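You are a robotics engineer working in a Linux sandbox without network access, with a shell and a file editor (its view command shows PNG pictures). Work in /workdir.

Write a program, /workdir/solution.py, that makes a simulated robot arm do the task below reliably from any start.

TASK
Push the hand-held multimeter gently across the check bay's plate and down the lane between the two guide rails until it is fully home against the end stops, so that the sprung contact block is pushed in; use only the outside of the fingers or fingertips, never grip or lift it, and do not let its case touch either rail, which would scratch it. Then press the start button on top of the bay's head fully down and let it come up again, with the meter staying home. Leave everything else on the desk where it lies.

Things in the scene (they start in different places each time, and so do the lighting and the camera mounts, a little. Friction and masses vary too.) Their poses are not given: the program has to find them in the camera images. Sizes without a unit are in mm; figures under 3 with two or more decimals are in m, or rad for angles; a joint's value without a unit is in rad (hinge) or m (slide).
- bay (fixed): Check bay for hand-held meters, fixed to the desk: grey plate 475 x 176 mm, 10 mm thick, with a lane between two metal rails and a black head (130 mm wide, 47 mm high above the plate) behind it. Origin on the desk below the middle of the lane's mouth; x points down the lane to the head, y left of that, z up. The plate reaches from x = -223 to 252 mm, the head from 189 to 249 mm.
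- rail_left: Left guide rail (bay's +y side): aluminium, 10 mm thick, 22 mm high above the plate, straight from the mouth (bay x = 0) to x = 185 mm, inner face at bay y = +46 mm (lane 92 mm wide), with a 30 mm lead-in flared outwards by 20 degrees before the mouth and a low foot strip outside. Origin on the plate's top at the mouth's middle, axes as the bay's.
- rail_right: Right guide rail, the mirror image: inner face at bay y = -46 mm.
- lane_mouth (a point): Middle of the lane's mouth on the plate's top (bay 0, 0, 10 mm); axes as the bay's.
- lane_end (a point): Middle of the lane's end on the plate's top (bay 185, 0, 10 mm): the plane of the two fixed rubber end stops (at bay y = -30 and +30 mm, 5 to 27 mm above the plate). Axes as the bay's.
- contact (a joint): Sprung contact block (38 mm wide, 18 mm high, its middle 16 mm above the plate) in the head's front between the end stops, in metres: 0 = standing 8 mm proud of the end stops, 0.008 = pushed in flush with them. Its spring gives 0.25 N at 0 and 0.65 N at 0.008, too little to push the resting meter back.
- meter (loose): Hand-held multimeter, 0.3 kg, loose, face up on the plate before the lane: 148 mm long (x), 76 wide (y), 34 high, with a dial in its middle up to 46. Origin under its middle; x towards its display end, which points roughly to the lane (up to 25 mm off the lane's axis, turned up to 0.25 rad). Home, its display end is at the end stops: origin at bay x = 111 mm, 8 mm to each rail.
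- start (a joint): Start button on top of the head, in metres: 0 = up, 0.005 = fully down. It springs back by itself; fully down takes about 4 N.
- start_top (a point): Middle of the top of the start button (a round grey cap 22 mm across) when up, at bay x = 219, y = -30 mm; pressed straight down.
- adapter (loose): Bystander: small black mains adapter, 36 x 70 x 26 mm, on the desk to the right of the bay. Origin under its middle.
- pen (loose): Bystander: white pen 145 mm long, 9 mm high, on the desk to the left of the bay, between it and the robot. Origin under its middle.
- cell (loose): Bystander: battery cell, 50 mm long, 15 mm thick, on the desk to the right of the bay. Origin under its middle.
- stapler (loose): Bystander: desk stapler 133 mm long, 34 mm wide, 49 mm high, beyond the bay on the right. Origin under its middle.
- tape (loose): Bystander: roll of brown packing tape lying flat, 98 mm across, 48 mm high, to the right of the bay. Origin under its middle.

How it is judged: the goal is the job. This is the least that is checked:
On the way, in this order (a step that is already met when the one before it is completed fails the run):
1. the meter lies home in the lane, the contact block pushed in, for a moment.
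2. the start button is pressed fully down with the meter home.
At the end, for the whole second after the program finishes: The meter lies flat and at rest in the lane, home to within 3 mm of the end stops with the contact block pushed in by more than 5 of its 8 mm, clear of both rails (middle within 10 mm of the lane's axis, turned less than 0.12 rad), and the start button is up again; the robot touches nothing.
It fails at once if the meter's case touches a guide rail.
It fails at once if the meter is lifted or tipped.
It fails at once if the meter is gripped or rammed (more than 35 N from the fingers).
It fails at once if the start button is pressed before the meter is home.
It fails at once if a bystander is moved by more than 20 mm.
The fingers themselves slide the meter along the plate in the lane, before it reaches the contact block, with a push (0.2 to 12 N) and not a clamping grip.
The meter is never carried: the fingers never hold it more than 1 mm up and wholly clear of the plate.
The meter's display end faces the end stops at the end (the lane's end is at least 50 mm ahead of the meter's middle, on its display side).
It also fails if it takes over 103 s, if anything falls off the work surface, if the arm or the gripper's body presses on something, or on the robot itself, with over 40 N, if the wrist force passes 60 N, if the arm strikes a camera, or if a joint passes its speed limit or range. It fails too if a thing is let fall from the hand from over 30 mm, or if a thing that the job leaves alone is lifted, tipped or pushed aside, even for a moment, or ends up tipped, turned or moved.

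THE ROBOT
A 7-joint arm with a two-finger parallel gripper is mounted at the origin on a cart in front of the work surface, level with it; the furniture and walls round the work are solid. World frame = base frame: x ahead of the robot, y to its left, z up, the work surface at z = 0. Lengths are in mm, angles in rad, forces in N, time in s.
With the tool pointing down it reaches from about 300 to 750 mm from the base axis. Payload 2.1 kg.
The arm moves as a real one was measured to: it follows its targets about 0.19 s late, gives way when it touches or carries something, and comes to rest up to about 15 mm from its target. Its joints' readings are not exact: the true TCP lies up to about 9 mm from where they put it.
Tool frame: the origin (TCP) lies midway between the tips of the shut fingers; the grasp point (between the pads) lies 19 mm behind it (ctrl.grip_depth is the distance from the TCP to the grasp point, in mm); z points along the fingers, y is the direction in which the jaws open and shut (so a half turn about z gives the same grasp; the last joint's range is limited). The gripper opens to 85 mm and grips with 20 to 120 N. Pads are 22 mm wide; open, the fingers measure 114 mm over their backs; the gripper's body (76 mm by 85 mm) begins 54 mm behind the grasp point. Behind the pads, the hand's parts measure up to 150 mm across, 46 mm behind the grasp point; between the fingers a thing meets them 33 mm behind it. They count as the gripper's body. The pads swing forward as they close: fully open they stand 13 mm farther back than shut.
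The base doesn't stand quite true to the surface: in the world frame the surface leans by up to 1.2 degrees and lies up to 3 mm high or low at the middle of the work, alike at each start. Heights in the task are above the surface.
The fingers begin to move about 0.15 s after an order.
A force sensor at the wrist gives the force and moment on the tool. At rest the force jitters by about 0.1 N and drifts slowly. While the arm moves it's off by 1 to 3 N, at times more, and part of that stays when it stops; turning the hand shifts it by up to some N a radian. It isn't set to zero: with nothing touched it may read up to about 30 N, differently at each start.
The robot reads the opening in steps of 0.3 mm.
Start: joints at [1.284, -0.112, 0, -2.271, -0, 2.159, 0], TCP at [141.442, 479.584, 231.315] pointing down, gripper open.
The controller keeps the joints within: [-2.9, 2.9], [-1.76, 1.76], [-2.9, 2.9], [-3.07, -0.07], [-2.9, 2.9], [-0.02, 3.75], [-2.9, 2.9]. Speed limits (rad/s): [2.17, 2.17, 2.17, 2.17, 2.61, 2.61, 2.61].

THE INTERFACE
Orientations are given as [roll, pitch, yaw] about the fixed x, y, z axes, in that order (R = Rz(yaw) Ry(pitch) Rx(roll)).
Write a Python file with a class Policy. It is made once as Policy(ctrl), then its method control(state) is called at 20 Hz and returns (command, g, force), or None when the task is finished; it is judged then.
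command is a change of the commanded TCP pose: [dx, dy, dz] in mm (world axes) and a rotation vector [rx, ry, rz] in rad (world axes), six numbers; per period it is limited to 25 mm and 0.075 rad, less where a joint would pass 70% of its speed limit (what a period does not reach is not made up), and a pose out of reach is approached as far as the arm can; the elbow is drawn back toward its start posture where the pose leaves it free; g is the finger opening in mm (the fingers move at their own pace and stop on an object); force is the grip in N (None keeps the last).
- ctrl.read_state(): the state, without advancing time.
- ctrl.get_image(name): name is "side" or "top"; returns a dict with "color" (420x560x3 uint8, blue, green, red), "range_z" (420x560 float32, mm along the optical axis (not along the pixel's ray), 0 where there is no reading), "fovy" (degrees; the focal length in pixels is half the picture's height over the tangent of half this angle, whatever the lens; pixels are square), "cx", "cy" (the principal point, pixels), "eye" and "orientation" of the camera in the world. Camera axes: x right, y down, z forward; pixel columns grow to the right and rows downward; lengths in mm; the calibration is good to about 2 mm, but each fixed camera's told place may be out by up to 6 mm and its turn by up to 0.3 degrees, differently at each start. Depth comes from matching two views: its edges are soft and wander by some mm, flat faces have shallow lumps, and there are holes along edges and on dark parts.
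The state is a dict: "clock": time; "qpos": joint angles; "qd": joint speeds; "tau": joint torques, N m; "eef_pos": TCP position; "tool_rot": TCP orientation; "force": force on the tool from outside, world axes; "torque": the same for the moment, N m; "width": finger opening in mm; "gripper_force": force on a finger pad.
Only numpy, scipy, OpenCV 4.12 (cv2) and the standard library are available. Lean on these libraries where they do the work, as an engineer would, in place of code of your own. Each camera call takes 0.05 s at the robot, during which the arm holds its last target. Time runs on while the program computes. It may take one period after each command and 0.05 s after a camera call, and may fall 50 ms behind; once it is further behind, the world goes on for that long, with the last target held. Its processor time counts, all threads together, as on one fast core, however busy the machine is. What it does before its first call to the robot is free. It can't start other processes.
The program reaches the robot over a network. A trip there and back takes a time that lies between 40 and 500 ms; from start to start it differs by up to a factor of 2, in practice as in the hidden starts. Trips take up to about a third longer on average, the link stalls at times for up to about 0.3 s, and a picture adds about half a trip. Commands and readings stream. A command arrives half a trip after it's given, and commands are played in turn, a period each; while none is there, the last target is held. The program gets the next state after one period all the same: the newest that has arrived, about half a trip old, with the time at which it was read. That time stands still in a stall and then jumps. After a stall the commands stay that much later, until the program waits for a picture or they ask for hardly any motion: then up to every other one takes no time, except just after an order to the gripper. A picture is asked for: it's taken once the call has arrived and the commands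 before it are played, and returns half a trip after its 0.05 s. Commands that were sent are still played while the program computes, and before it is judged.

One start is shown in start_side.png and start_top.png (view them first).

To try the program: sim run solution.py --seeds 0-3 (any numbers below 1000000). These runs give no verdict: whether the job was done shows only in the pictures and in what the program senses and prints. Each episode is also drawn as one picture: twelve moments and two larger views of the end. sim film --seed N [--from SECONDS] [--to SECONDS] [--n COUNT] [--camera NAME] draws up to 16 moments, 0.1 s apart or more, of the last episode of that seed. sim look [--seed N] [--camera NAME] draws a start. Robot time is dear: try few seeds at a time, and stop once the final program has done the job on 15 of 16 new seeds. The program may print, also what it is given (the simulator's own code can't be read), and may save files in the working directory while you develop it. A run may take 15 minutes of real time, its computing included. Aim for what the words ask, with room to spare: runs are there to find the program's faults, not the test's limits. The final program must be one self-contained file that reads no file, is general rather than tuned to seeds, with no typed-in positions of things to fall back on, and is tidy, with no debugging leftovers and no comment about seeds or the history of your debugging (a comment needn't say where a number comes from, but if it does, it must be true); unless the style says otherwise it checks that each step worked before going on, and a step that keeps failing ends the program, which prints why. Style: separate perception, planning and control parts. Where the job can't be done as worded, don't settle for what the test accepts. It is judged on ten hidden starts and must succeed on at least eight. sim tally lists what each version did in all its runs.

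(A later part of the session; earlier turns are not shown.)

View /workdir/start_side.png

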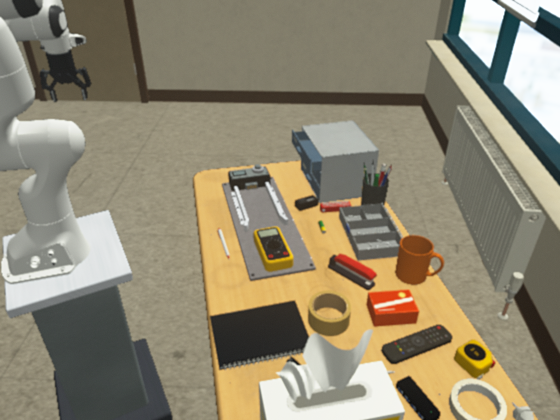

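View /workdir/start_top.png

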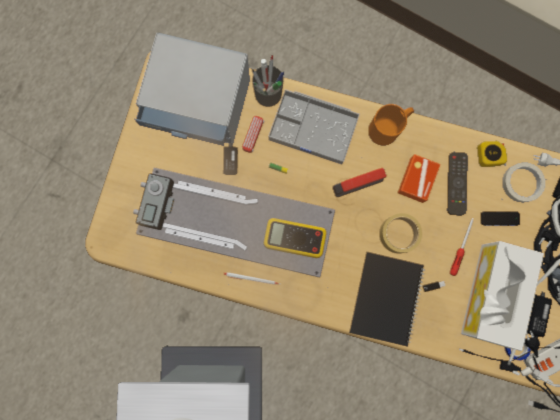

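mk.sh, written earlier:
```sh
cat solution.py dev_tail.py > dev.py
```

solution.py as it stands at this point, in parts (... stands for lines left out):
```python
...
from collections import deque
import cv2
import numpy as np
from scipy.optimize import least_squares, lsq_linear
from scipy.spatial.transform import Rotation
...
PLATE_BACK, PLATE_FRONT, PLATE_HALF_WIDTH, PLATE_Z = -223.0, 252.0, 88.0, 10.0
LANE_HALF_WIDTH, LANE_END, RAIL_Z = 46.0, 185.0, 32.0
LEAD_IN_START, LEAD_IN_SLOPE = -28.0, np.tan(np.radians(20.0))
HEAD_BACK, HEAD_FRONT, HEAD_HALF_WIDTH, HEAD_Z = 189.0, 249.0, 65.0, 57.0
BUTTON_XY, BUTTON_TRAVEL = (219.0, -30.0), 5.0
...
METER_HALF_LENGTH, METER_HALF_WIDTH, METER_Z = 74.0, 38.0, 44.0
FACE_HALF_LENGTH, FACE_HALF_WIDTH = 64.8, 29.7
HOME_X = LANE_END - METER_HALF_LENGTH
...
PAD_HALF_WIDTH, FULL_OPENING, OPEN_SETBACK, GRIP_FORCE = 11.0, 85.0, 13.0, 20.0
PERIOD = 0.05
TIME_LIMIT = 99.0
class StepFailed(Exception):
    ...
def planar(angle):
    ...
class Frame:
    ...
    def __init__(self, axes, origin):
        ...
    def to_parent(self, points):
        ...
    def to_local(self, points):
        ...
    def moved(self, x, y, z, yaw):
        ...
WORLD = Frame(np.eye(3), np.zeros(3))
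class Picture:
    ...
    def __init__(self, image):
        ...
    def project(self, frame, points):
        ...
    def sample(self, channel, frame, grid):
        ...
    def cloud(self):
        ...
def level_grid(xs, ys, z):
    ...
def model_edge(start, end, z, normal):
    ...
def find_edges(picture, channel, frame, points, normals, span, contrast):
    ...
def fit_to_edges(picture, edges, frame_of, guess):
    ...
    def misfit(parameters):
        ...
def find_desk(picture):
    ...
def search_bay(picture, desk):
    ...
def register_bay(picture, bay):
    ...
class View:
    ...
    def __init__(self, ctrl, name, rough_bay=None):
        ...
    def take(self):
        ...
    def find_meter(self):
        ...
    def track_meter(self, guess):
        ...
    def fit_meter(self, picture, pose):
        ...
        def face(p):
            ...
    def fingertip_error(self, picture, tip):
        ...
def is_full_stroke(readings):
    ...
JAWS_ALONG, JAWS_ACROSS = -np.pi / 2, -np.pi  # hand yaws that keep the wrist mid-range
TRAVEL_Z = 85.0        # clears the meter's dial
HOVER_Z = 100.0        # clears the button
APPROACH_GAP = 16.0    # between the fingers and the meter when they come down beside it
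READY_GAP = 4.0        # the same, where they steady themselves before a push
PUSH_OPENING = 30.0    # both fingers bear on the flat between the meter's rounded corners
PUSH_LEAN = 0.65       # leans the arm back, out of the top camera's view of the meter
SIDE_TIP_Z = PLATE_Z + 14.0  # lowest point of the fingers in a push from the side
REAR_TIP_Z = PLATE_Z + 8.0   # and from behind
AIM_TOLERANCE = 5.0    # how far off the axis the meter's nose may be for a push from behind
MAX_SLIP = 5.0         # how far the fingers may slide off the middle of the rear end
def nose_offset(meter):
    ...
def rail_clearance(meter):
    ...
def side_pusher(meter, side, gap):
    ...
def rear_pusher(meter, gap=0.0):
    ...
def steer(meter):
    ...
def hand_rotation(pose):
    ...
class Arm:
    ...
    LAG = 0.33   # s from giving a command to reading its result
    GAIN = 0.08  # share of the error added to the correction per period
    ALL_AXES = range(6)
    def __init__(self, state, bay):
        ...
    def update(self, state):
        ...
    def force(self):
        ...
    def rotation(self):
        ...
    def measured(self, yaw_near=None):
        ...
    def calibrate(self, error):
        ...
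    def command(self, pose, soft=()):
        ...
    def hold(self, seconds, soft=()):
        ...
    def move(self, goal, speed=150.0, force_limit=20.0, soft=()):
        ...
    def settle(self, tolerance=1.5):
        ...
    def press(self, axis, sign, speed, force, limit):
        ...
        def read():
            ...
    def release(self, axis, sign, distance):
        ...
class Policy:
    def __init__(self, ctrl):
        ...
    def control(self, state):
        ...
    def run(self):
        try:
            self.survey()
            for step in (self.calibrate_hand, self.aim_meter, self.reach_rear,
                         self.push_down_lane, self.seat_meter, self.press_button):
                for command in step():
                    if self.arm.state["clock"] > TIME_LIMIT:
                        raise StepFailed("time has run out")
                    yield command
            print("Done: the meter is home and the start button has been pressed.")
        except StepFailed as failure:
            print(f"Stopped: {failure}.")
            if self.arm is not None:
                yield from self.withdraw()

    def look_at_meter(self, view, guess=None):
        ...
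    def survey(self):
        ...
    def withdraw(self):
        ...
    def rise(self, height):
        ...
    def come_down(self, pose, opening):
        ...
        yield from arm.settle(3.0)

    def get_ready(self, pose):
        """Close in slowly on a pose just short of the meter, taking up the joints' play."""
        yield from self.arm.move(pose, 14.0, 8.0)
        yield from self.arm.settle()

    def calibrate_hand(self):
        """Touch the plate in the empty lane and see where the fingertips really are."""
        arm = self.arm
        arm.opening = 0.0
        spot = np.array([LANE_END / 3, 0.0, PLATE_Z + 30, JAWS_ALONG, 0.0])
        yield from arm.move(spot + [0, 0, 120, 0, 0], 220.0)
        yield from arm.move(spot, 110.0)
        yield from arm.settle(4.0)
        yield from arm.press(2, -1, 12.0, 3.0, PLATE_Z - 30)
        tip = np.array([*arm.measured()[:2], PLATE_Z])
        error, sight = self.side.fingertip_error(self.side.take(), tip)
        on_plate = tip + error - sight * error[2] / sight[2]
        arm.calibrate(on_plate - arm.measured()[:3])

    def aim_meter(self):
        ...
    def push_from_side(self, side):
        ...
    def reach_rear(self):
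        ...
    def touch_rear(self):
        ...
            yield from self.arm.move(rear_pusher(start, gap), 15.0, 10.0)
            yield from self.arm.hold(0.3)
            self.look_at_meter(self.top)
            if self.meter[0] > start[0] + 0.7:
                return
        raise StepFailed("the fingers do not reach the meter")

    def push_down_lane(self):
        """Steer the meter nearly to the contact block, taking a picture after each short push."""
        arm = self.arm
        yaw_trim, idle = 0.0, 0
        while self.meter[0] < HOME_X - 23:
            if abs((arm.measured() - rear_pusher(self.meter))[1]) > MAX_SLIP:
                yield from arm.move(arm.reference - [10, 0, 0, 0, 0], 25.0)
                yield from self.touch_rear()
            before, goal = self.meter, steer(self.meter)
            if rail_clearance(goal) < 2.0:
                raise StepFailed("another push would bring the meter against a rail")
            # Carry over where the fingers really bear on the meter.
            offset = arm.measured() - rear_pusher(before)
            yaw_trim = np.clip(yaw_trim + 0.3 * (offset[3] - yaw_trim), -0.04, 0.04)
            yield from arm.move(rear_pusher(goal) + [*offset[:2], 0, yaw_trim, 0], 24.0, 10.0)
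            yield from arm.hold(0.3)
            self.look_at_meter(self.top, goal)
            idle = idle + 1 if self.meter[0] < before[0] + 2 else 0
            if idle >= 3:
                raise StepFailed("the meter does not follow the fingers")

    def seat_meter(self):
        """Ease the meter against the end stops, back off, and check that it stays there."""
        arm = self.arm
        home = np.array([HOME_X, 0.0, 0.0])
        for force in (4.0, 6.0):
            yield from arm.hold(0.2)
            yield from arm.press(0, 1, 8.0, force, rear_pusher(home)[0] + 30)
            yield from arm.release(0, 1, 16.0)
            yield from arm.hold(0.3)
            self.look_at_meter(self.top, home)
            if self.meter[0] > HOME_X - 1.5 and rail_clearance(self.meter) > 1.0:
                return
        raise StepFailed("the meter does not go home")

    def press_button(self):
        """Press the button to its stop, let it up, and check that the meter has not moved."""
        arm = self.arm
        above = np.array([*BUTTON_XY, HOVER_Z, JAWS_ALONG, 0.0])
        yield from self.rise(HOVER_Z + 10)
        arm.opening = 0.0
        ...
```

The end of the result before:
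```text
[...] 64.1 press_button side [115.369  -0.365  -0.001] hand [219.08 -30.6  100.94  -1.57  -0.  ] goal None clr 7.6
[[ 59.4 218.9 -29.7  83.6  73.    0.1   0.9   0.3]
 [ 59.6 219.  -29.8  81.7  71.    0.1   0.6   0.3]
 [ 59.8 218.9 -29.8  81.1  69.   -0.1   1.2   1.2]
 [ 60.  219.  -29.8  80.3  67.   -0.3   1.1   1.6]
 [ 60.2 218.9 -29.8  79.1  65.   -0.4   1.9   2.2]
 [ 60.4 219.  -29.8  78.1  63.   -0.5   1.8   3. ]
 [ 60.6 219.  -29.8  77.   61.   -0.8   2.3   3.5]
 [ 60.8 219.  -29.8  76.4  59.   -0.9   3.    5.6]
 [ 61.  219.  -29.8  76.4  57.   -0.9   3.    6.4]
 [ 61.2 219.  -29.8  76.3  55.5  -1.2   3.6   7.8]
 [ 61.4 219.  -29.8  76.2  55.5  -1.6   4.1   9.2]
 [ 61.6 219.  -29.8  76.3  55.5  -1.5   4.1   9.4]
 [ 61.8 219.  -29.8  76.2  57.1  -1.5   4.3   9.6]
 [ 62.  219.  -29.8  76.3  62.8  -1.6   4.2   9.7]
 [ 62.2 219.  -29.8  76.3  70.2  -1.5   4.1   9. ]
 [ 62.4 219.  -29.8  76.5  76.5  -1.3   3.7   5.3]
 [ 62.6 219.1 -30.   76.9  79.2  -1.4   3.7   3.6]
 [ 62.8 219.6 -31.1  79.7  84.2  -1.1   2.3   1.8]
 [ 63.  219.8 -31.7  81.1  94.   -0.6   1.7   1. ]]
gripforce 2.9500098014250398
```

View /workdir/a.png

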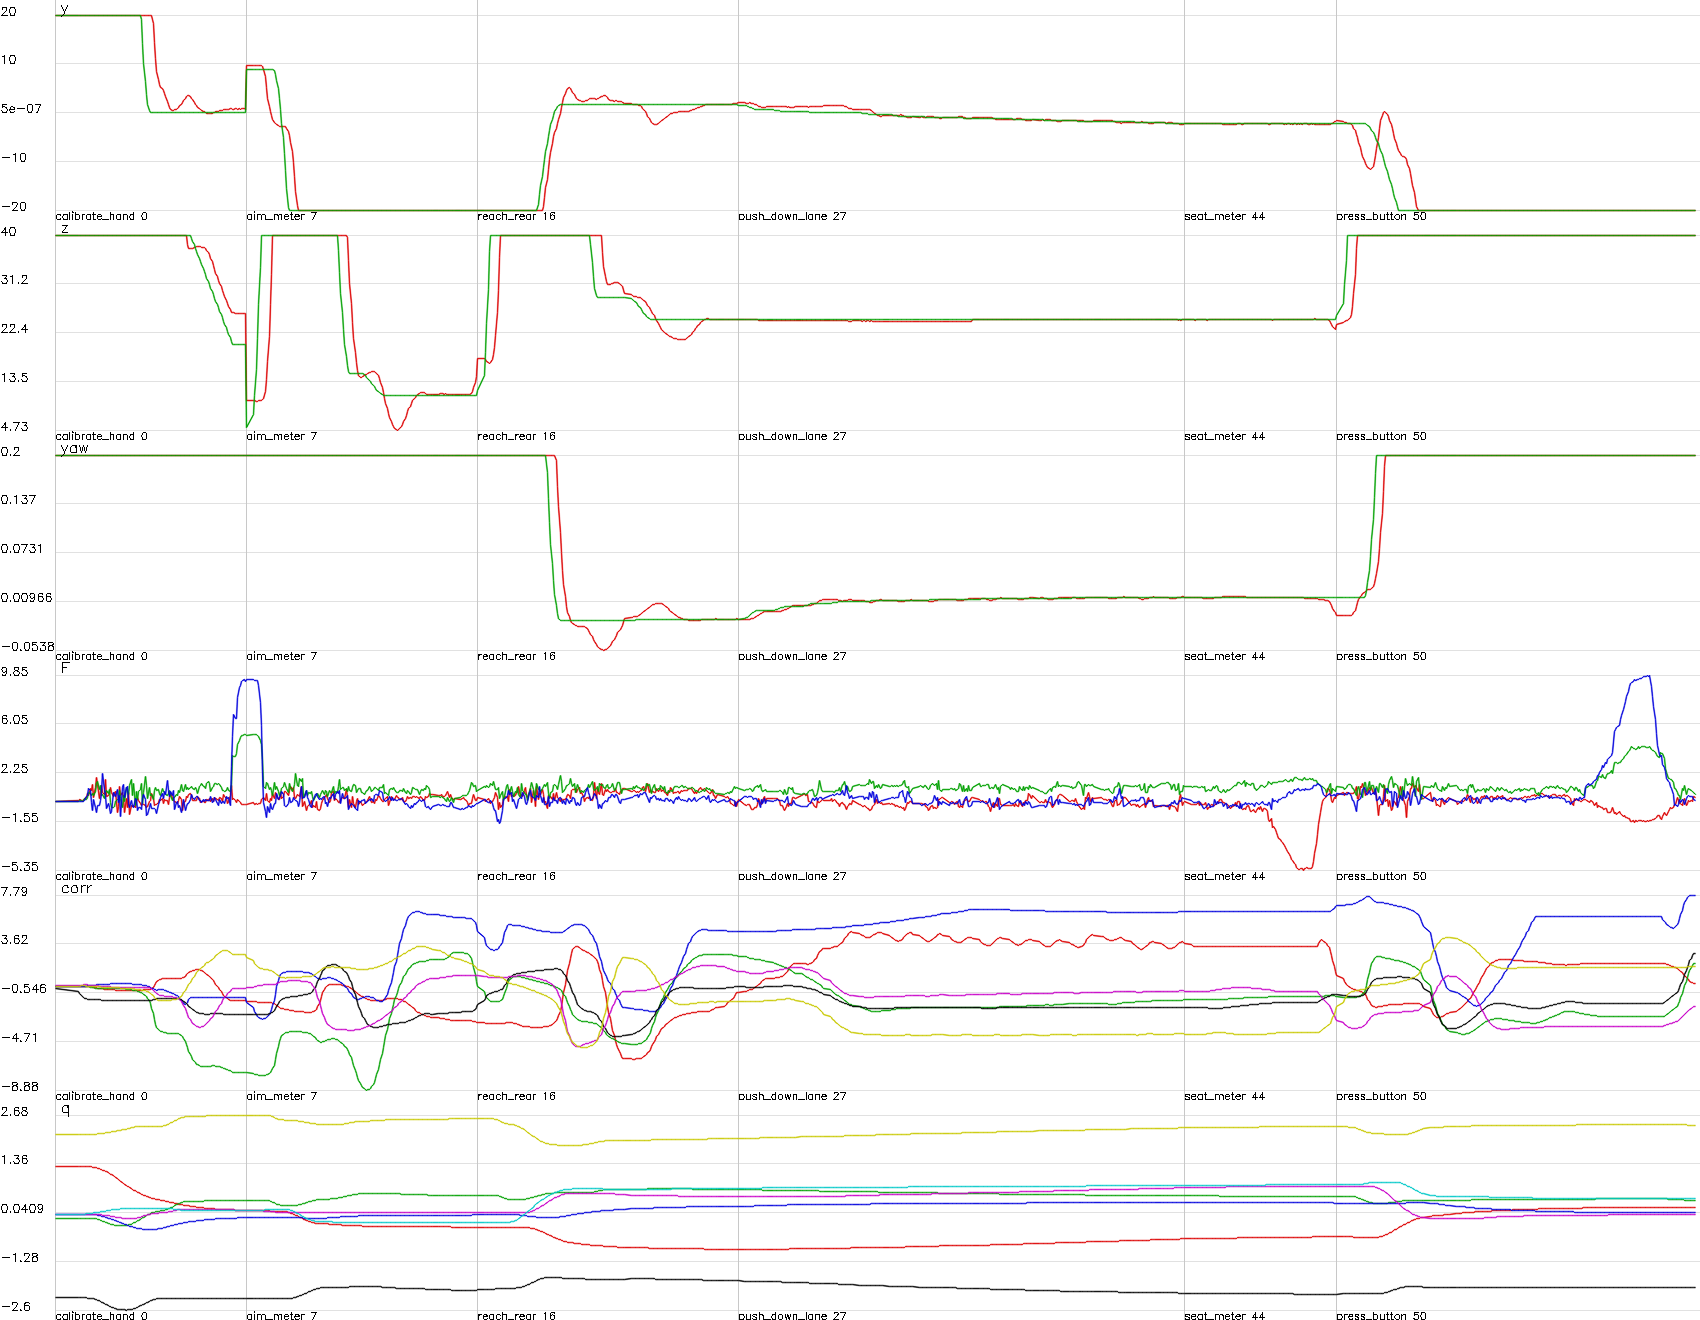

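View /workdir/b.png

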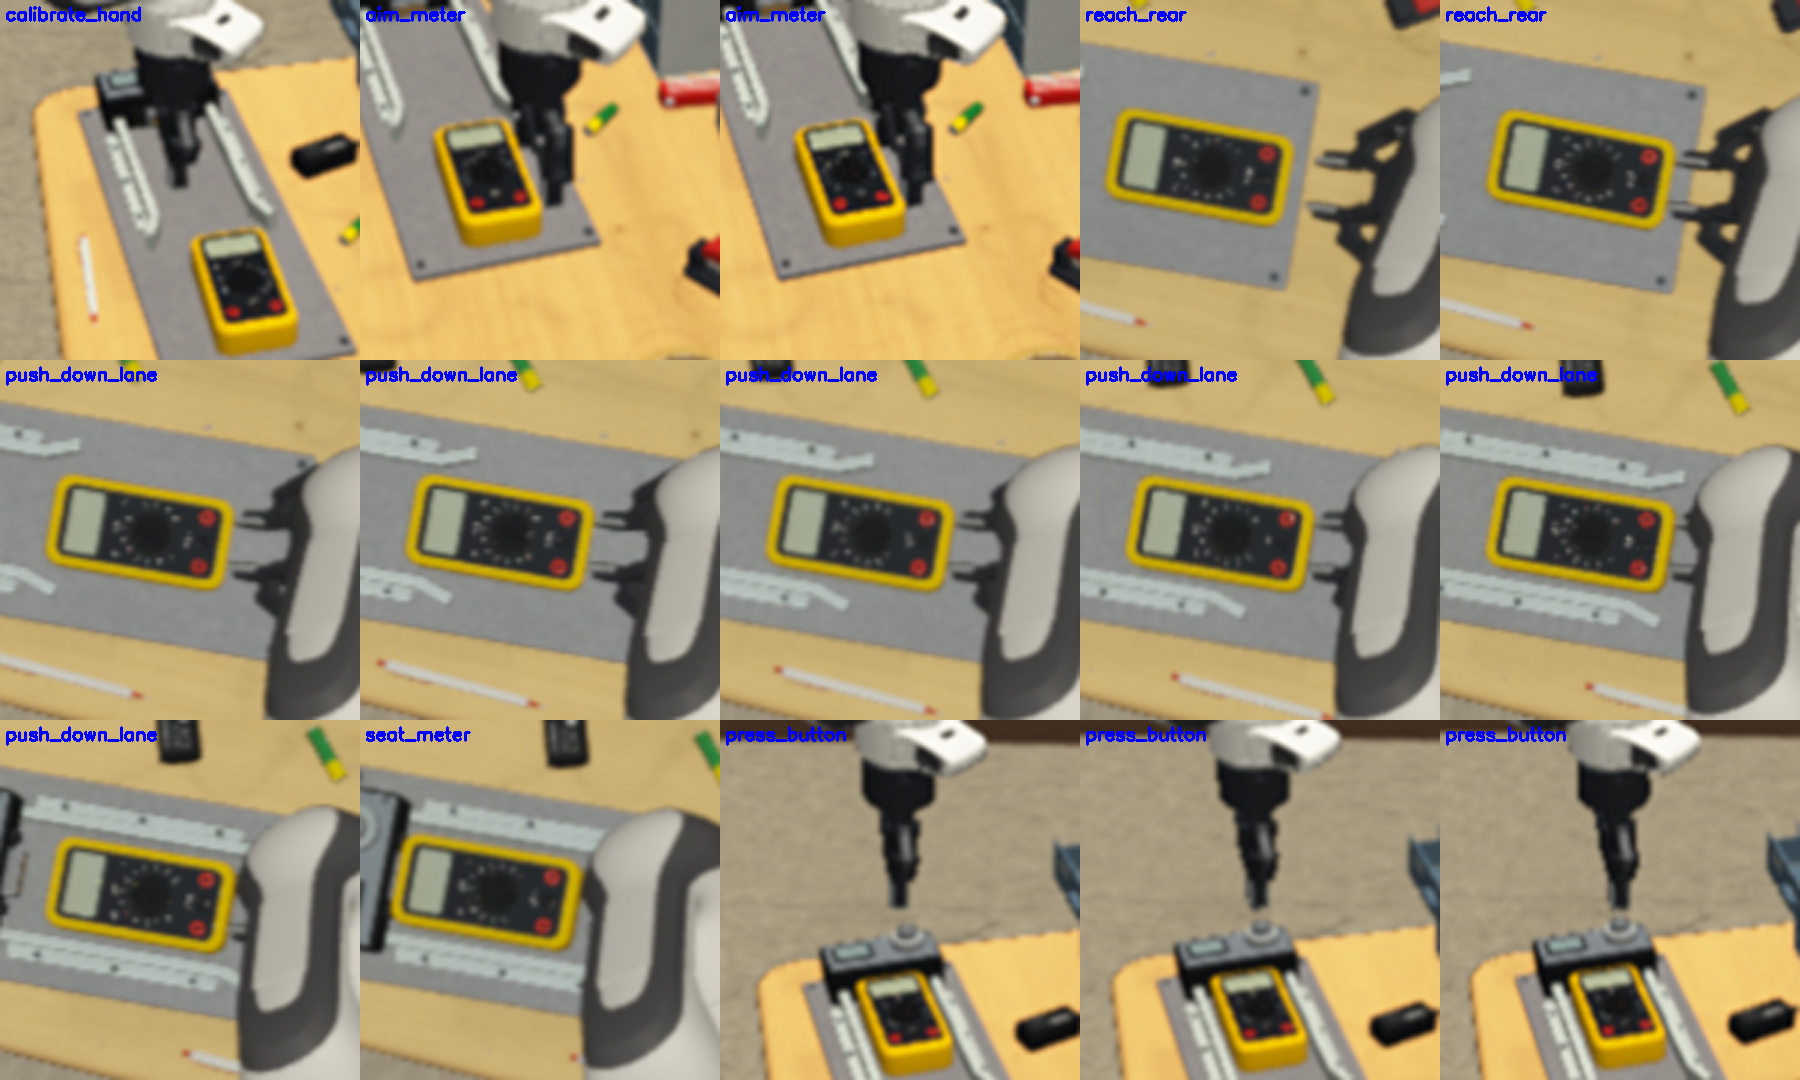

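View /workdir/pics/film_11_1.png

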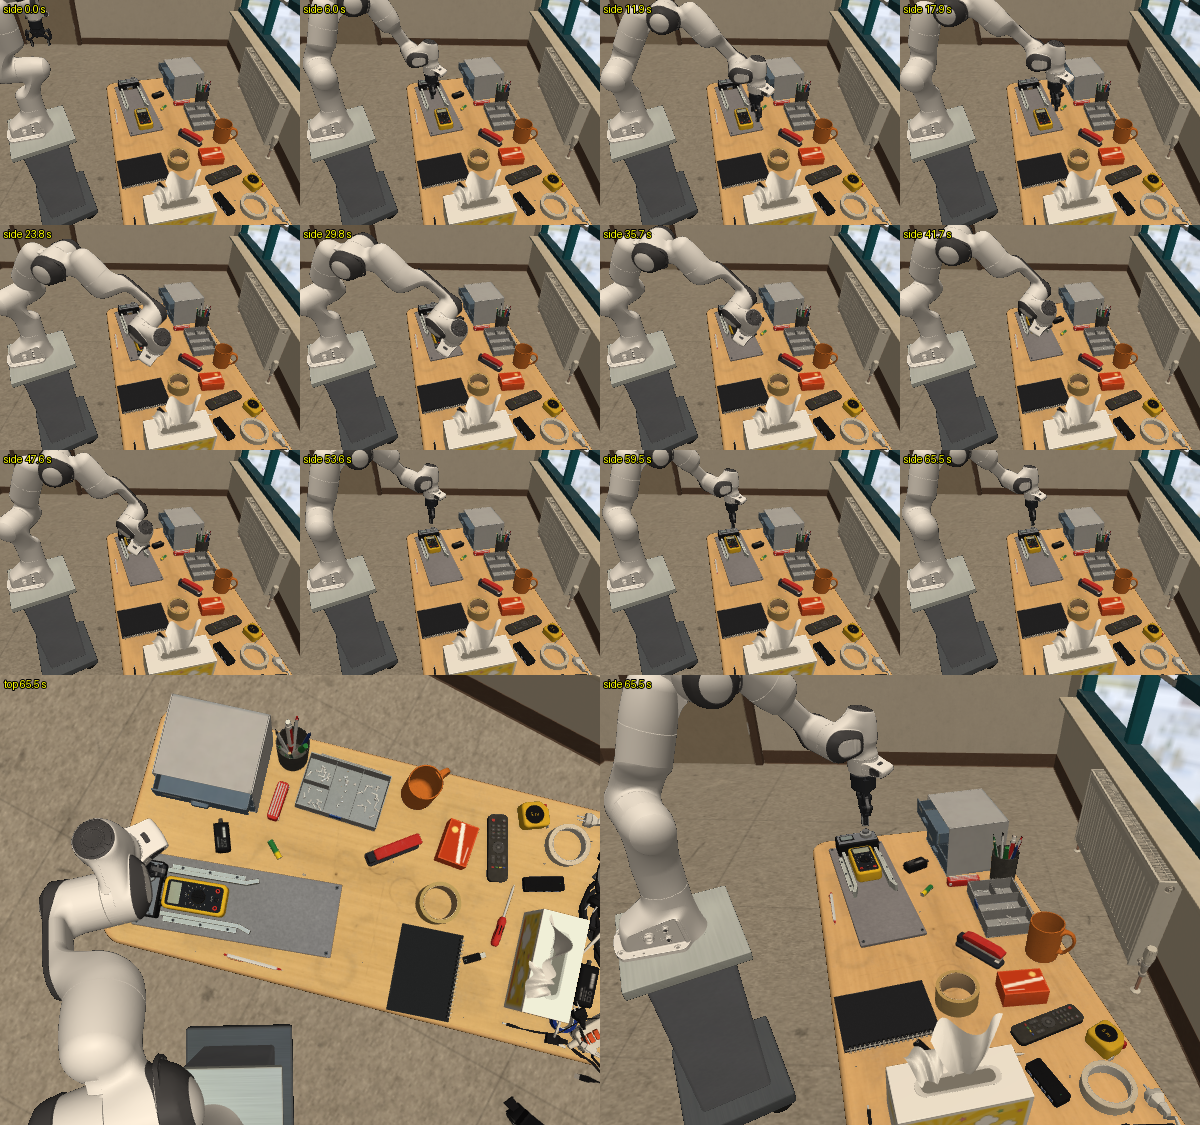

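```bash
cd /workdir; python3 - <<'E'
s=open('solution.py').read()
def rep(a,b):
    global s
    assert s.count(a)==1,a
    s=s.replace(a,b)
rep("""            if abs((arm.measured() - rear_pusher(self.meter))[1]) > MAX_SLIP:
""","""            slip = (arm.measured() - rear_pusher(self.meter))[1]
            if abs(slip) > MAX_SLIP and self.meter[0] + METER_HALF_LENGTH < 0:
""")
rep("PLATE_Z + 30, JAWS","PLATE_Z + 34, JAWS")
rep("HOME_X - 1.5","HOME_X - 1.0")
open('solution.py','w').write(s)
E
sh mk.sh; sim run dev.py --seeds 0; sim run dev.py --seeds 4
cat > an3.py <<'E'
import glob,pickle,numpy as np,cv2,solution as S
from scipy.spatial.transform import Rotation as Ro
mm=cv2.minMaxLoc;sc=[]
def spy(a):r=mm(a);sc.append(r[1]);return r
cv2.minMaxLoc=spy
for f in sorted(glob.glob('ex/r_*')):
    d=pickle.load(open(f,'rb'));log=d['log'];top=S.Frame(*d['top'])
    v=S.View.__new__(S.View);v.name='side';v.bay=S.Frame(*d['side']);v.background=S.Picture(d['pics'][1][2]);sc.clear()
    for tag,n,im,st in d['pics'][2:]:
        if n=='side' and tag in('calibrate_hand','press_button'):
            im['range_z']=np.zeros((420,560));l=min(log,key=lambda l:abs(l[1]['clock']-st['clock']))
            tip=l[2][:3].copy()
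            if tag=='calibrate_hand':tip[2]=10
            try:v.fingertip_error(S.Picture(im),tip)
            except S.StepFailed:pass
    p=S.Picture(d['pics'][0][2]);P=p.cloud()[p.depth>0];B=top.to_local(P);P=P[(B[:,2]>25)&((B[:,0]<-235)|(abs(B[:,1])>95))&(P[:,0]>200)]
    best=[1e9,1e9]
    for l in log[40::8]:
        z=Ro.from_euler('xyz',l[1]['tool_rot']).apply([0,0,1])
        for j,rng in enumerate(((65,100),(170,230,290,350))):
            for s in rng:best[j]=min(best[j],np.sort(np.linalg.norm(P-(l[1]['eef_pos']-z*s),axis=1))[5])
    L=[l for l in d['looks'] if l[1] in('push','push_down_lane')][-1];load=max(l[2][0] for l in log if l[0]=='seat_meter')
    H=[l for l in d['looks'] if l[1]=='seat_meter'][-1]
    print(f,'tip scores',np.round(sc,2),'axis-to-clutter',np.round(best),'meter x under load %.1f, after release %.1f'%(L[3][0]+load-L[4][0],H[3][0]))
E
python3 an3.py
```

```text
seed 0: ran (65.71 s, 0.44 s of it while the program computed)
  peaks (forces smoothed over 0.04 s; joint_speed as a share of its limit): {'wrist_N': 10.32, 'joint_speed': 0.25}
  printed:
    Stopped: the meter does not go home.
    ex/r_5361_1281.pkl m0 [-1.2383e+02  2.0430e+01  1.2000e-01] cal [  3.3   2.8 -10.6]
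    offset x,y,yaw first/last [-2.34  0.43  0.02] [-1.55 -0.11  0.02] maxslip 0.7
      aim_meter t0 8 zmin 7.4 F [-2.2 -0.9 -0.9] [1.1 2.5 8.2]
      push_down_lane t0 33 zmin 21.4 F [-1.3 -0.6 -1.5] [0.8 0.6 0.2]
      seat_meter t0 51 zmin 23.1 F [-7.3 -0.6 -0.8] [0.9 2.6 6.7]
    minclear 5.2 home [107.724   1.43    0.   ] last [107.724   1.43    0.   ]
seed 0 drawn, picture: /workdir/pics/film_12_0.png
1 run
seed 4: ran (66.34 s, 0.53 s of it while the program computed)
  peaks (forces smoothed over 0.04 s; joint_speed as a share of its limit): {'wrist_N': 11.32, 'joint_speed': 0.26}
  printed:
    stroke: top 82.1 travel 4.9 last2N 0.05 F 9.6 True
    Done: the meter is home and the start button has been pressed.
    ex/r_5301_1351.pkl m0 [-130.22   22.72   -0.14] cal [  3.4   9.8 -15.9] [ 1.9 -1.2  3.5]
    offset x,y,yaw first/last [-3.35 -0.45  0.02] [-2.58 -1.45  0.02] maxslip 1.5
      aim_meter t0 7 zmin 7.9 F [-1.4 -1.3 -1.2] [1.3 3.  9.9]
      push_down_lane t0 31 zmin 23.6 F [-1.3 -0.8 -1. ] [0.1 0.5 1.4]
      seat_meter t0 48 zmin 22.7 F [-6.  -0.1 -1.4] [1.2 1.4 1. ]
    minclear 5.7 home [111.409  -0.033  -0.001] last [111.248  -0.14   -0.003]
seed 4 drawn, picture: /workdir/pics/film_13_4.png
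1 run
ex/r_5044_1362.pkl tip scores [0.99 0.98 0.98 0.98] axis-to-clutter [108. 148.] meter x under load 112.4, after release 111.8
ex/r_5187_1245.pkl tip scores [0.97 0.97 0.97 0.97] axis-to-clutter [ 94. 140.] meter x under load 113.4, after release 112.8
ex/r_5225_664.pkl tip scores [0.96 0.97 0.96 0.97] axis-to-clutter [132. 147.] meter x under load 113.3, after release 112.8
ex/r_5301_1351.pkl tip scores [0.99 0.98 0.98 0.98] axis-to-clutter [ 92. 145.] meter x under load 112.5, after release 111.4
ex/r_5361_1281.pkl tip scores [0.98] axis-to-clutter [ 86. 136.] meter x under load 112.9, after release 107.7
ex/r_5415_850.pkl tip scores [0.97 0.98 0.98] axis-to-clutter [ 96. 139.] meter x under load 113.1, after release 112.3
```

```bash
cd /workdir; python3 an.py ex/r_5361_1281.pkl; cat > an4.py <<'E'
import sys,pickle,numpy as np
np.set_printoptions(suppress=True,linewidth=200)
d=pickle.load(open(sys.argv[1],'rb'));G=[l for l in d['log'] if l[0]=='seat_meter']
F0=np.mean([l[4] for l in G[:6]],0)
for l in G[::3]:print('%.2f'%l[1]['clock'],l[2][:3].round(1),(l[2][3:]+[np.pi,0]).round(3),l[3][:3].round(1),(l[4]-F0).round(1),l[5][:3].round(1),round(l[1]['gripper_force'],1))
E
python3 an4.py ex/r_5361_1281.pkl; sim film --seed 0 --from 51 --to 65 --n 16 --camera top
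```

View /workdir/b.png

View /workdir/pics/film_12_0.png

```text
18.1 aim_meter side [-126.265   16.718    0.052] hand [-123.97   68.82   15.65   -1.57   -0.  ] goal None clr inf
19.2 aim_meter side [-128.933    6.18    -0.017] hand [-124.35   55.24   11.71   -1.57    0.  ] goal None clr inf
20.0 aim_meter side [-128.788    2.107   -0.02 ] hand [-124.18   51.21   10.99   -1.57   -0.  ] goal None clr inf
21.0 aim_meter side [-128.767    2.018   -0.021] hand [-123.8    64.08    4.57   -1.57    0.02] goal None clr inf
30.0 reach_rear top [-126.87     1.676   -0.02 ] hand [-17.53   2.29   4.    -0.01  -0.  ] goal None clr inf
33.7 reach_rear top [-123.961    1.006   -0.026] hand [-2.14  0.6   0.49  0.01 -0.01] goal None clr inf
34.8 push_down_lane top [-110.543    0.24    -0.022] hand [-2.34  0.43  0.36  0.02  0.  ] goal [-109.969    0.387   -0.006] clr inf
35.9 push_down_lane top [-96.568  -0.86   -0.014] hand [-2.24  0.34 -0.5   0.02  0.  ] goal [-96.542   0.173  -0.005] clr 14.5
37.0 push_down_lane top [-81.037  -1.788  -0.01 ] hand [-2.26  0.2  -2.27  0.02  0.  ] goal [-82.561  -0.141  -0.004] clr 8.2
38.2 push_down_lane top [-65.496  -2.123  -0.01 ] hand [-2.25  0.3  -2.84  0.02  0.  ] goal [-67.028  -0.396  -0.002] clr 5.2
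39.4 push_down_lane top [-50.117  -0.972  -0.005] hand [-2.21  0.65 -0.11  0.02 -0.  ] goal [-51.486  -0.479  -0.002] clr 6.6
40.5 push_down_lane top [-34.967  -0.365  -0.004] hand [-2.11  0.55  0.09  0.02 -0.  ] goal [-36.115  -0.215  -0.001] clr 7.3
41.7 push_down_lane top [-19.775  -0.128  -0.002] hand [-2.12  0.49  0.12  0.02 -0.  ] goal [-20.967  -0.069  -0.001] clr 7.7
42.9 push_down_lane top [-4.824 -0.068 -0.001] hand [-1.98  0.4   0.14  0.02 -0.  ] goal [-5.774 -0.022 -0.   ] clr 7.8
44.1 push_down_lane top [10.162 -0.055 -0.   ] hand [-1.96  0.36  0.17  0.02 -0.  ] goal [ 9.176 -0.01  -0.   ] clr 7.9
45.2 push_down_lane top [25.12  -0.052  0.   ] hand [-1.81  0.32  0.19  0.02 -0.  ] goal [24.162 -0.012 -0.   ] clr 7.9
46.4 push_down_lane top [40.564 -0.029  0.   ] hand [-1.81  0.22  0.21  0.02 -0.  ] goal [39.12  -0.015  0.   ] clr 8.0
47.6 push_down_lane top [55.828 -0.006  0.   ] hand [-1.72  0.16  0.12  0.02 -0.  ] goal [54.564 -0.008  0.   ] clr 8.0
48.8 push_down_lane top [70.821  0.204  0.001] hand [-1.59  0.14  0.12  0.02 -0.  ] goal [69.828 -0.003  0.   ] clr 7.7
49.9 push_down_lane top [85.763  0.699  0.   ] hand [-1.53 -0.04  0.23  0.02 -0.  ] goal [84.821  0.046  0.   ] clr 7.3
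51.3 push_down_lane top [100.56    1.383   0.001] hand [-1.55 -0.11  0.49  0.02 -0.  ] goal [99.763  0.174  0.   ] clr 6.6
56.4 seat_meter top [108.141   1.39    0.   ] hand [-10.62  -3.56  -1.6   -0.    -0.01] goal [111.   0.   0.] clr 6.6
63.0 seat_meter top [107.724   1.43    0.   ] hand [-11.85  -5.22  -0.88  -0.    -0.  ] goal [111.   0.   0.] clr 6.5
[]
gripforce 3.747185217216611
50.99 [16.3  1.2 25.1] [0.018 0.648] [15.5  0.1 24.7] [ 0.1 -0.2  0.2] [ 2.7 -2.   4.1] 0.1
51.48 [16.3  1.2 25.2] [0.018 0.648] [15.5  0.1 24.7] [ 0.  -0.  -0.1] [ 2.5 -2.3  3.9] 0.2
51.63 [16.3  1.2 25.2] [0.018 0.648] [16.7  0.1 24.7] [ 0.1  0.  -0. ] [ 2.5 -2.5  3.8] 0.2
51.78 [16.3  1.1 25.2] [0.017 0.648] [17.9  0.1 24.7] [ 0.  -0.1 -0. ] [ 2.5 -2.8  3.7] 0.2
51.93 [16.5  1.1 25.2] [0.016 0.649] [19.1  0.1 24.7] [-0.3 -0.  -0.3] [ 2.5 -3.   3.6] 0.2
52.08 [17.5  1.3 25.3] [0.016 0.649] [20.3  0.1 24.7] [-0.3 -0.  -0.3] [ 2.5 -3.2  3.4] 0.2
52.23 [18.7  1.4 25.3] [0.017 0.65 ] [21.5  0.1 24.7] [ 0.  -0.1 -0.4] [ 2.5 -3.5  3.3] 0.2
52.38 [20.   1.5 25.4] [0.018 0.65 ] [22.7  0.1 24.7] [-0.5 -0.2 -0.4] [ 2.5 -3.8  3.1] 0.2
52.52 [20.7  1.4 25.3] [0.019 0.649] [23.9  0.1 24.7] [-0.8 -0.4  0.2] [ 2.5 -4.1  2.9] 0.4
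52.67 [21.5  1.3 25.4] [0.019 0.649] [25.1  0.1 24.7] [-0.6 -0.7 -0.2] [ 2.5 -4.4  2.8] 0.4
52.83 [22.5  1.3 25.4] [0.019 0.649] [26.3  0.1 24.7] [-0.6 -0.8  0.3] [ 2.5 -4.7  2.6] 0.4
52.98 [23.5  1.4 25.3] [0.019 0.648] [27.5  0.1 24.7] [-0.7 -0.6  0.8] [ 2.5 -5.   2.5] 0.5
53.13 [24.5  1.5 25.3] [0.019 0.648] [28.7  0.1 24.7] [-0.5 -0.3  1.1] [ 2.5 -5.3  2.3] 0.5
53.28 [25.4  1.6 25.3] [0.018 0.648] [29.9  0.1 24.7] [-0.7 -0.7  1.1] [ 2.5 -5.6  2.1] 0.6
53.43 [26.3  1.6 25.3] [0.018 0.648] [31.1  0.1 24.7] [-0.6 -0.2  1.3] [ 2.5 -6.   2. ] 0.6
53.58 [27.3  1.7 25.4] [0.018 0.647] [32.3  0.1 24.7] [-0.8 -0.2  0.6] [ 2.5 -6.3  1.8] 0.6
53.73 [28.2  1.7 25.4] [0.017 0.647] [33.5  0.1 24.7] [-1.6 -0.2  0.5] [ 2.5 -6.7  1.6] 1.0
53.88 [28.3  1.4 25.4] [0.018 0.646] [34.7  0.1 24.7] [-2.1 -0.   0.9] [ 2.5 -7.   1.5] 1.0
54.03 [28.4  1.3 25.4] [0.018 0.646] [35.9  0.1 24.7] [-2.8  0.3  1.3] [ 2.5 -7.   1.5] 1.4
54.18 [28.4  1.3 25.4] [0.018 0.646] [37.1  0.1 24.7] [-3.4  0.5  1.6] [ 2.5 -7.   1.5] 1.7
54.33 [28.5  1.2 25.4] [0.018 0.645] [38.3  0.1 24.7] [-4.1  0.9  2.1] [ 2.5 -7.   1.5] 2.1
54.48 [28.5  1.2 25.4] [0.018 0.645] [38.7  0.1 24.7] [-4.8  1.3  2.8] [ 2.5 -7.   1.5] 2.4
54.63 [28.6  1.2 25.4] [0.018 0.645] [38.7  0.1 24.7] [-5.5  1.8  3.5] [ 2.5 -7.   1.5] 2.8
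54.78 [28.6  1.2 25.4] [0.017 0.645] [38.7  0.1 24.7] [-5.6  1.8  3.6] [ 2.5 -7.   1.5] 2.9
54.93 [28.6  1.2 25.4] [0.018 0.645] [38.4  0.1 24.7] [-5.5  1.8  3.4] [ 2.5 -7.   1.5] 2.9
55.08 [28.5  1.2 25.3] [0.017 0.645] [34.7  0.1 24.7] [-5.6  1.9  3.4] [ 2.5 -7.   1.5] 2.9
55.23 [28.5  1.2 25.4] [0.018 0.645] [29.5  0.1 24.7] [-5.5  1.9  3.5] [ 2.5 -7.   1.5] 2.9
55.38 [28.4  1.2 25.3] [0.017 0.645] [25.9  0.1 24.7] [-3.3  1.4  3.2] [ 2.5 -7.   1.5] 1.8
55.53 [28.1  1.  25.3] [0.017 0.645] [23.5  0.1 24.7] [-0.8  0.3  1.5] [ 2.9 -7.1  1.4] 0.5
55.67 [27.8  1.  25.2] [0.016 0.645] [16.7  0.1 24.7] [ 0.  -0.2  0.9] [ 2.8 -7.3  1.3] 0.1
55.83 [26.6  0.7 25. ] [0.014 0.644] [12.6  0.1 24.7] [0.8 0.2 0.4] [ 2.5 -7.4  1.2] 0.0
55.98 [22.4 -0.2 24.2] [0.008 0.641] [12.6  0.1 24.7] [0.3 0.3 0.6] [ 1.8 -7.4  1.3] 0.0
56.13 [17.1 -1.4 23.2] [-0.001  0.637] [12.6  0.1 24.7] [-0.1 -0.3  0. ] [ 0.8 -7.1  1.5] 0.0
56.50 [14.5 -2.3 23.1] [-0.005  0.636] [12.6  0.1 24.7] [ 0.3 -0.4  0.4] [ 0.3 -6.5  1.9] 0.0
56.66 [14.4 -2.3 23.1] [-0.005  0.636] [13.4  0.1 24.7] [ 0.6 -0.3  0.4] [ 0.1 -5.9  2.3] 0.0
56.81 [14.6 -1.9 23.4] [-0.003  0.639] [14.6  0.1 24.7] [ 0.3 -0.1  0.7] [ 0.1 -5.4  2.6] 0.0
56.95 [14.6 -1.5 23.9] [0.001 0.643] [15.8  0.1 24.7] [0.3 0.  0.7] [ 0.1 -5.   2.8] 0.0
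57.11 [15.3 -1.1 24.4] [0.005 0.646] [17.   0.1 24.7] [ 0.4 -0.   0.6] [ 0.1 -4.7  2.9] 0.0
57.26 [16.  -0.6 24.8] [0.009 0.649] [18.2  0.1 24.7] [ 0.3 -0.   0.7] [ 0.1 -4.5  2.9] 0.0
57.41 [16.6 -0.3 25.1] [0.012 0.651] [19.4  0.1 24.7] [ 0.6 -0.   0.6] [ 0.1 -4.3  2.9] 0.0
57.56 [17.  -0.1 25.2] [0.014 0.652] [20.6  0.1 24.7] [ 0.6 -0.3  0.6] [ 0.1 -4.3  2.7] 0.0
57.70 [17.2 -0.  25.3] [0.015 0.652] [21.8  0.1 24.7] [ 0.4 -0.1  0.5] [ 0.1 -4.2  2.6] 0.0
57.85 [17.3  0.1 25.4] [0.015 0.653] [23.   0.1 24.7] [ 0.5 -0.3  0.6] [ 0.1 -4.2  2.4] 0.0
58.01 [17.5  0.2 25.4] [0.016 0.653] [24.2  0.1 24.7] [ 0.6 -0.2  0.5] [ 0.1 -4.2  2.2] 0.0
58.15 [18.3  0.3 25.5] [0.017 0.654] [25.4  0.1 24.7] [0.4 0.1 0.8] [ 0.1 -4.2  2. ] 0.0
58.31 [19.7  0.7 25.7] [0.02  0.654] [26.6  0.1 24.7] [0.3 0.  0.8] [ 0.1 -4.3  1.8] 0.0
58.46 [21.1  1.  25.8] [0.022 0.654] [27.8  0.1 24.7] [ 0.6 -0.4  0.7] [ 0.1 -4.5  1.6] 0.0
58.61 [22.4  1.2 25.8] [0.025 0.654] [29.   0.1 24.7] [ 0.7 -0.1  0.6] [ 0.1 -4.7  1.3] 0.0
58.76 [23.5  1.3 25.7] [0.027 0.655] [30.2  0.1 24.7] [ 0.4 -0.2  0.2] [ 0.1 -5.   1.1] 0.0
58.91 [24.   1.3 25.7] [0.027 0.655] [31.4  0.1 24.7] [0.2 0.  0.3] [ 0.1 -5.3  0.8] 0.4
59.06 [24.2  1.3 25.6] [0.028 0.655] [32.6  0.1 24.7] [-0.2 -0.2  0.5] [ 0.1 -5.6  0.6] 0.5
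59.21 [24.9  1.2 25.7] [0.029 0.655] [33.8  0.1 24.7] [-0.3 -0.2  0.5] [ 0.1 -5.8  0.4] 0.5
59.35 [26.   1.3 25.6] [0.031 0.655] [35.   0.1 24.7] [-0.5 -0.2  0.6] [ 0.1 -6.1  0.1] 0.5
59.51 [27.1  1.4 25.6] [0.033 0.656] [36.2  0.1 24.7] [-0.7 -0.4  0.7] [ 0.1 -6.4 -0.1] 0.6
59.66 [28.2  1.5 25.6] [0.035 0.656] [37.4  0.1 24.7] [-1.3 -0.2  0.9] [ 0.1 -6.7 -0.3] 1.2
59.80 [28.2  1.4 25.6] [0.033 0.655] [38.6  0.1 24.7] [-1.8  0.4  1.4] [ 0.1 -7.  -0.5] 1.1
59.96 [28.3  1.1 25.5] [0.03  0.654] [39.8  0.1 24.7] [-2.5  0.4  2.8] [ 0.1 -7.  -0.5] 1.5
60.11 [28.3  0.6 25.5] [0.027 0.653] [41.   0.1 24.7] [-3.2  0.5  3. ] [ 0.1 -7.  -0.5] 1.9
60.25 [28.3  0.5 25.5] [0.027 0.652] [42.2  0.1 24.7] [-3.7  1.1  3.8] [ 0.1 -7.  -0.5] 2.2
60.41 [28.4  0.4 25.5] [0.026 0.652] [43.4  0.1 24.7] [-4.6  1.7  4.5] [ 0.1 -7.  -0.5] 2.6
60.56 [28.4  0.4 25.4] [0.026 0.651] [44.6  0.1 24.7] [-5.4  1.8  4.8] [ 0.1 -7.  -0.5] 2.9
60.71 [28.4  0.3 25.4] [0.026 0.651] [45.4  0.1 24.7] [-6.1  2.2  5.8] [ 0.1 -7.  -0.5] 3.3
60.86 [28.5  0.3 25.4] [0.026 0.651] [45.4  0.1 24.7] [-6.8  2.3  6.4] [ 0.1 -7.  -0.5] 3.6
61.01 [28.5  0.2 25.4] [0.026 0.651] [45.4  0.1 24.7] [-7.   2.3  6.7] [ 0.1 -7.  -0.5] 3.7
61.16 [28.5  0.2 25.4] [0.026 0.651] [45.4  0.1 24.7] [-7.1  2.4  6.8] [ 0.1 -7.  -0.5] 3.7
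61.31 [28.5  0.2 25.4] [0.026 0.651] [43.5  0.1 24.7] [-7.   2.4  6.8] [ 0.1 -7.  -0.5] 3.7
61.46 [28.5  0.2 25.4] [0.026 0.651] [39.1  0.1 24.7] [-7.1  2.4  6.7] [ 0.1 -7.  -0.5] 3.7
61.61 [28.5  0.2 25.4] [0.026 0.651] [33.6  0.1 24.7] [-7.1  2.5  6.8] [ 0.1 -7.  -0.5] 3.7
61.71 [28.4  0.2 25.4] [0.025 0.651] [30.1  0.1 24.7] [-6.6  2.1  6.1] [ 0.1 -7.  -0.5] 3.4
61.91 [28.2  0.1 25.3] [0.025 0.65 ] [26.4  0.1 24.7] [-2.7  0.8  3.4] [ 0.1 -7.  -0.5] 1.6
62.05 [28.1  0.1 25.3] [0.025 0.65 ] [24.9  0.1 24.7] [-1.4  0.1  2.3] [ 0.2 -7.  -0.6] 1.0
62.20 [27.8  0.  25.3] [0.025 0.65 ] [19.   0.1 24.7] [ 0.4 -0.4  0.6] [ 0.3 -6.9 -0.7] 0.1
62.36 [27.5  0.1 25. ] [0.024 0.65 ] [13.1  0.1 24.7] [ 0.6 -0.4  0.7] [-0.  -6.9 -0.8] 0.0
62.50 [25.  -0.5 24.5] [0.019 0.649] [12.5  0.1 24.7] [ 0.8 -0.2  0.8] [-0.6 -6.9 -0.8] 0.0
62.66 [18.3 -2.3 24. ] [0.007 0.647] [12.5  0.1 24.7] [ 0.4 -0.6  0.7] [-1.7 -6.5 -0.7] 0.0
picture: /workdir/pics/part_0_0.png
```

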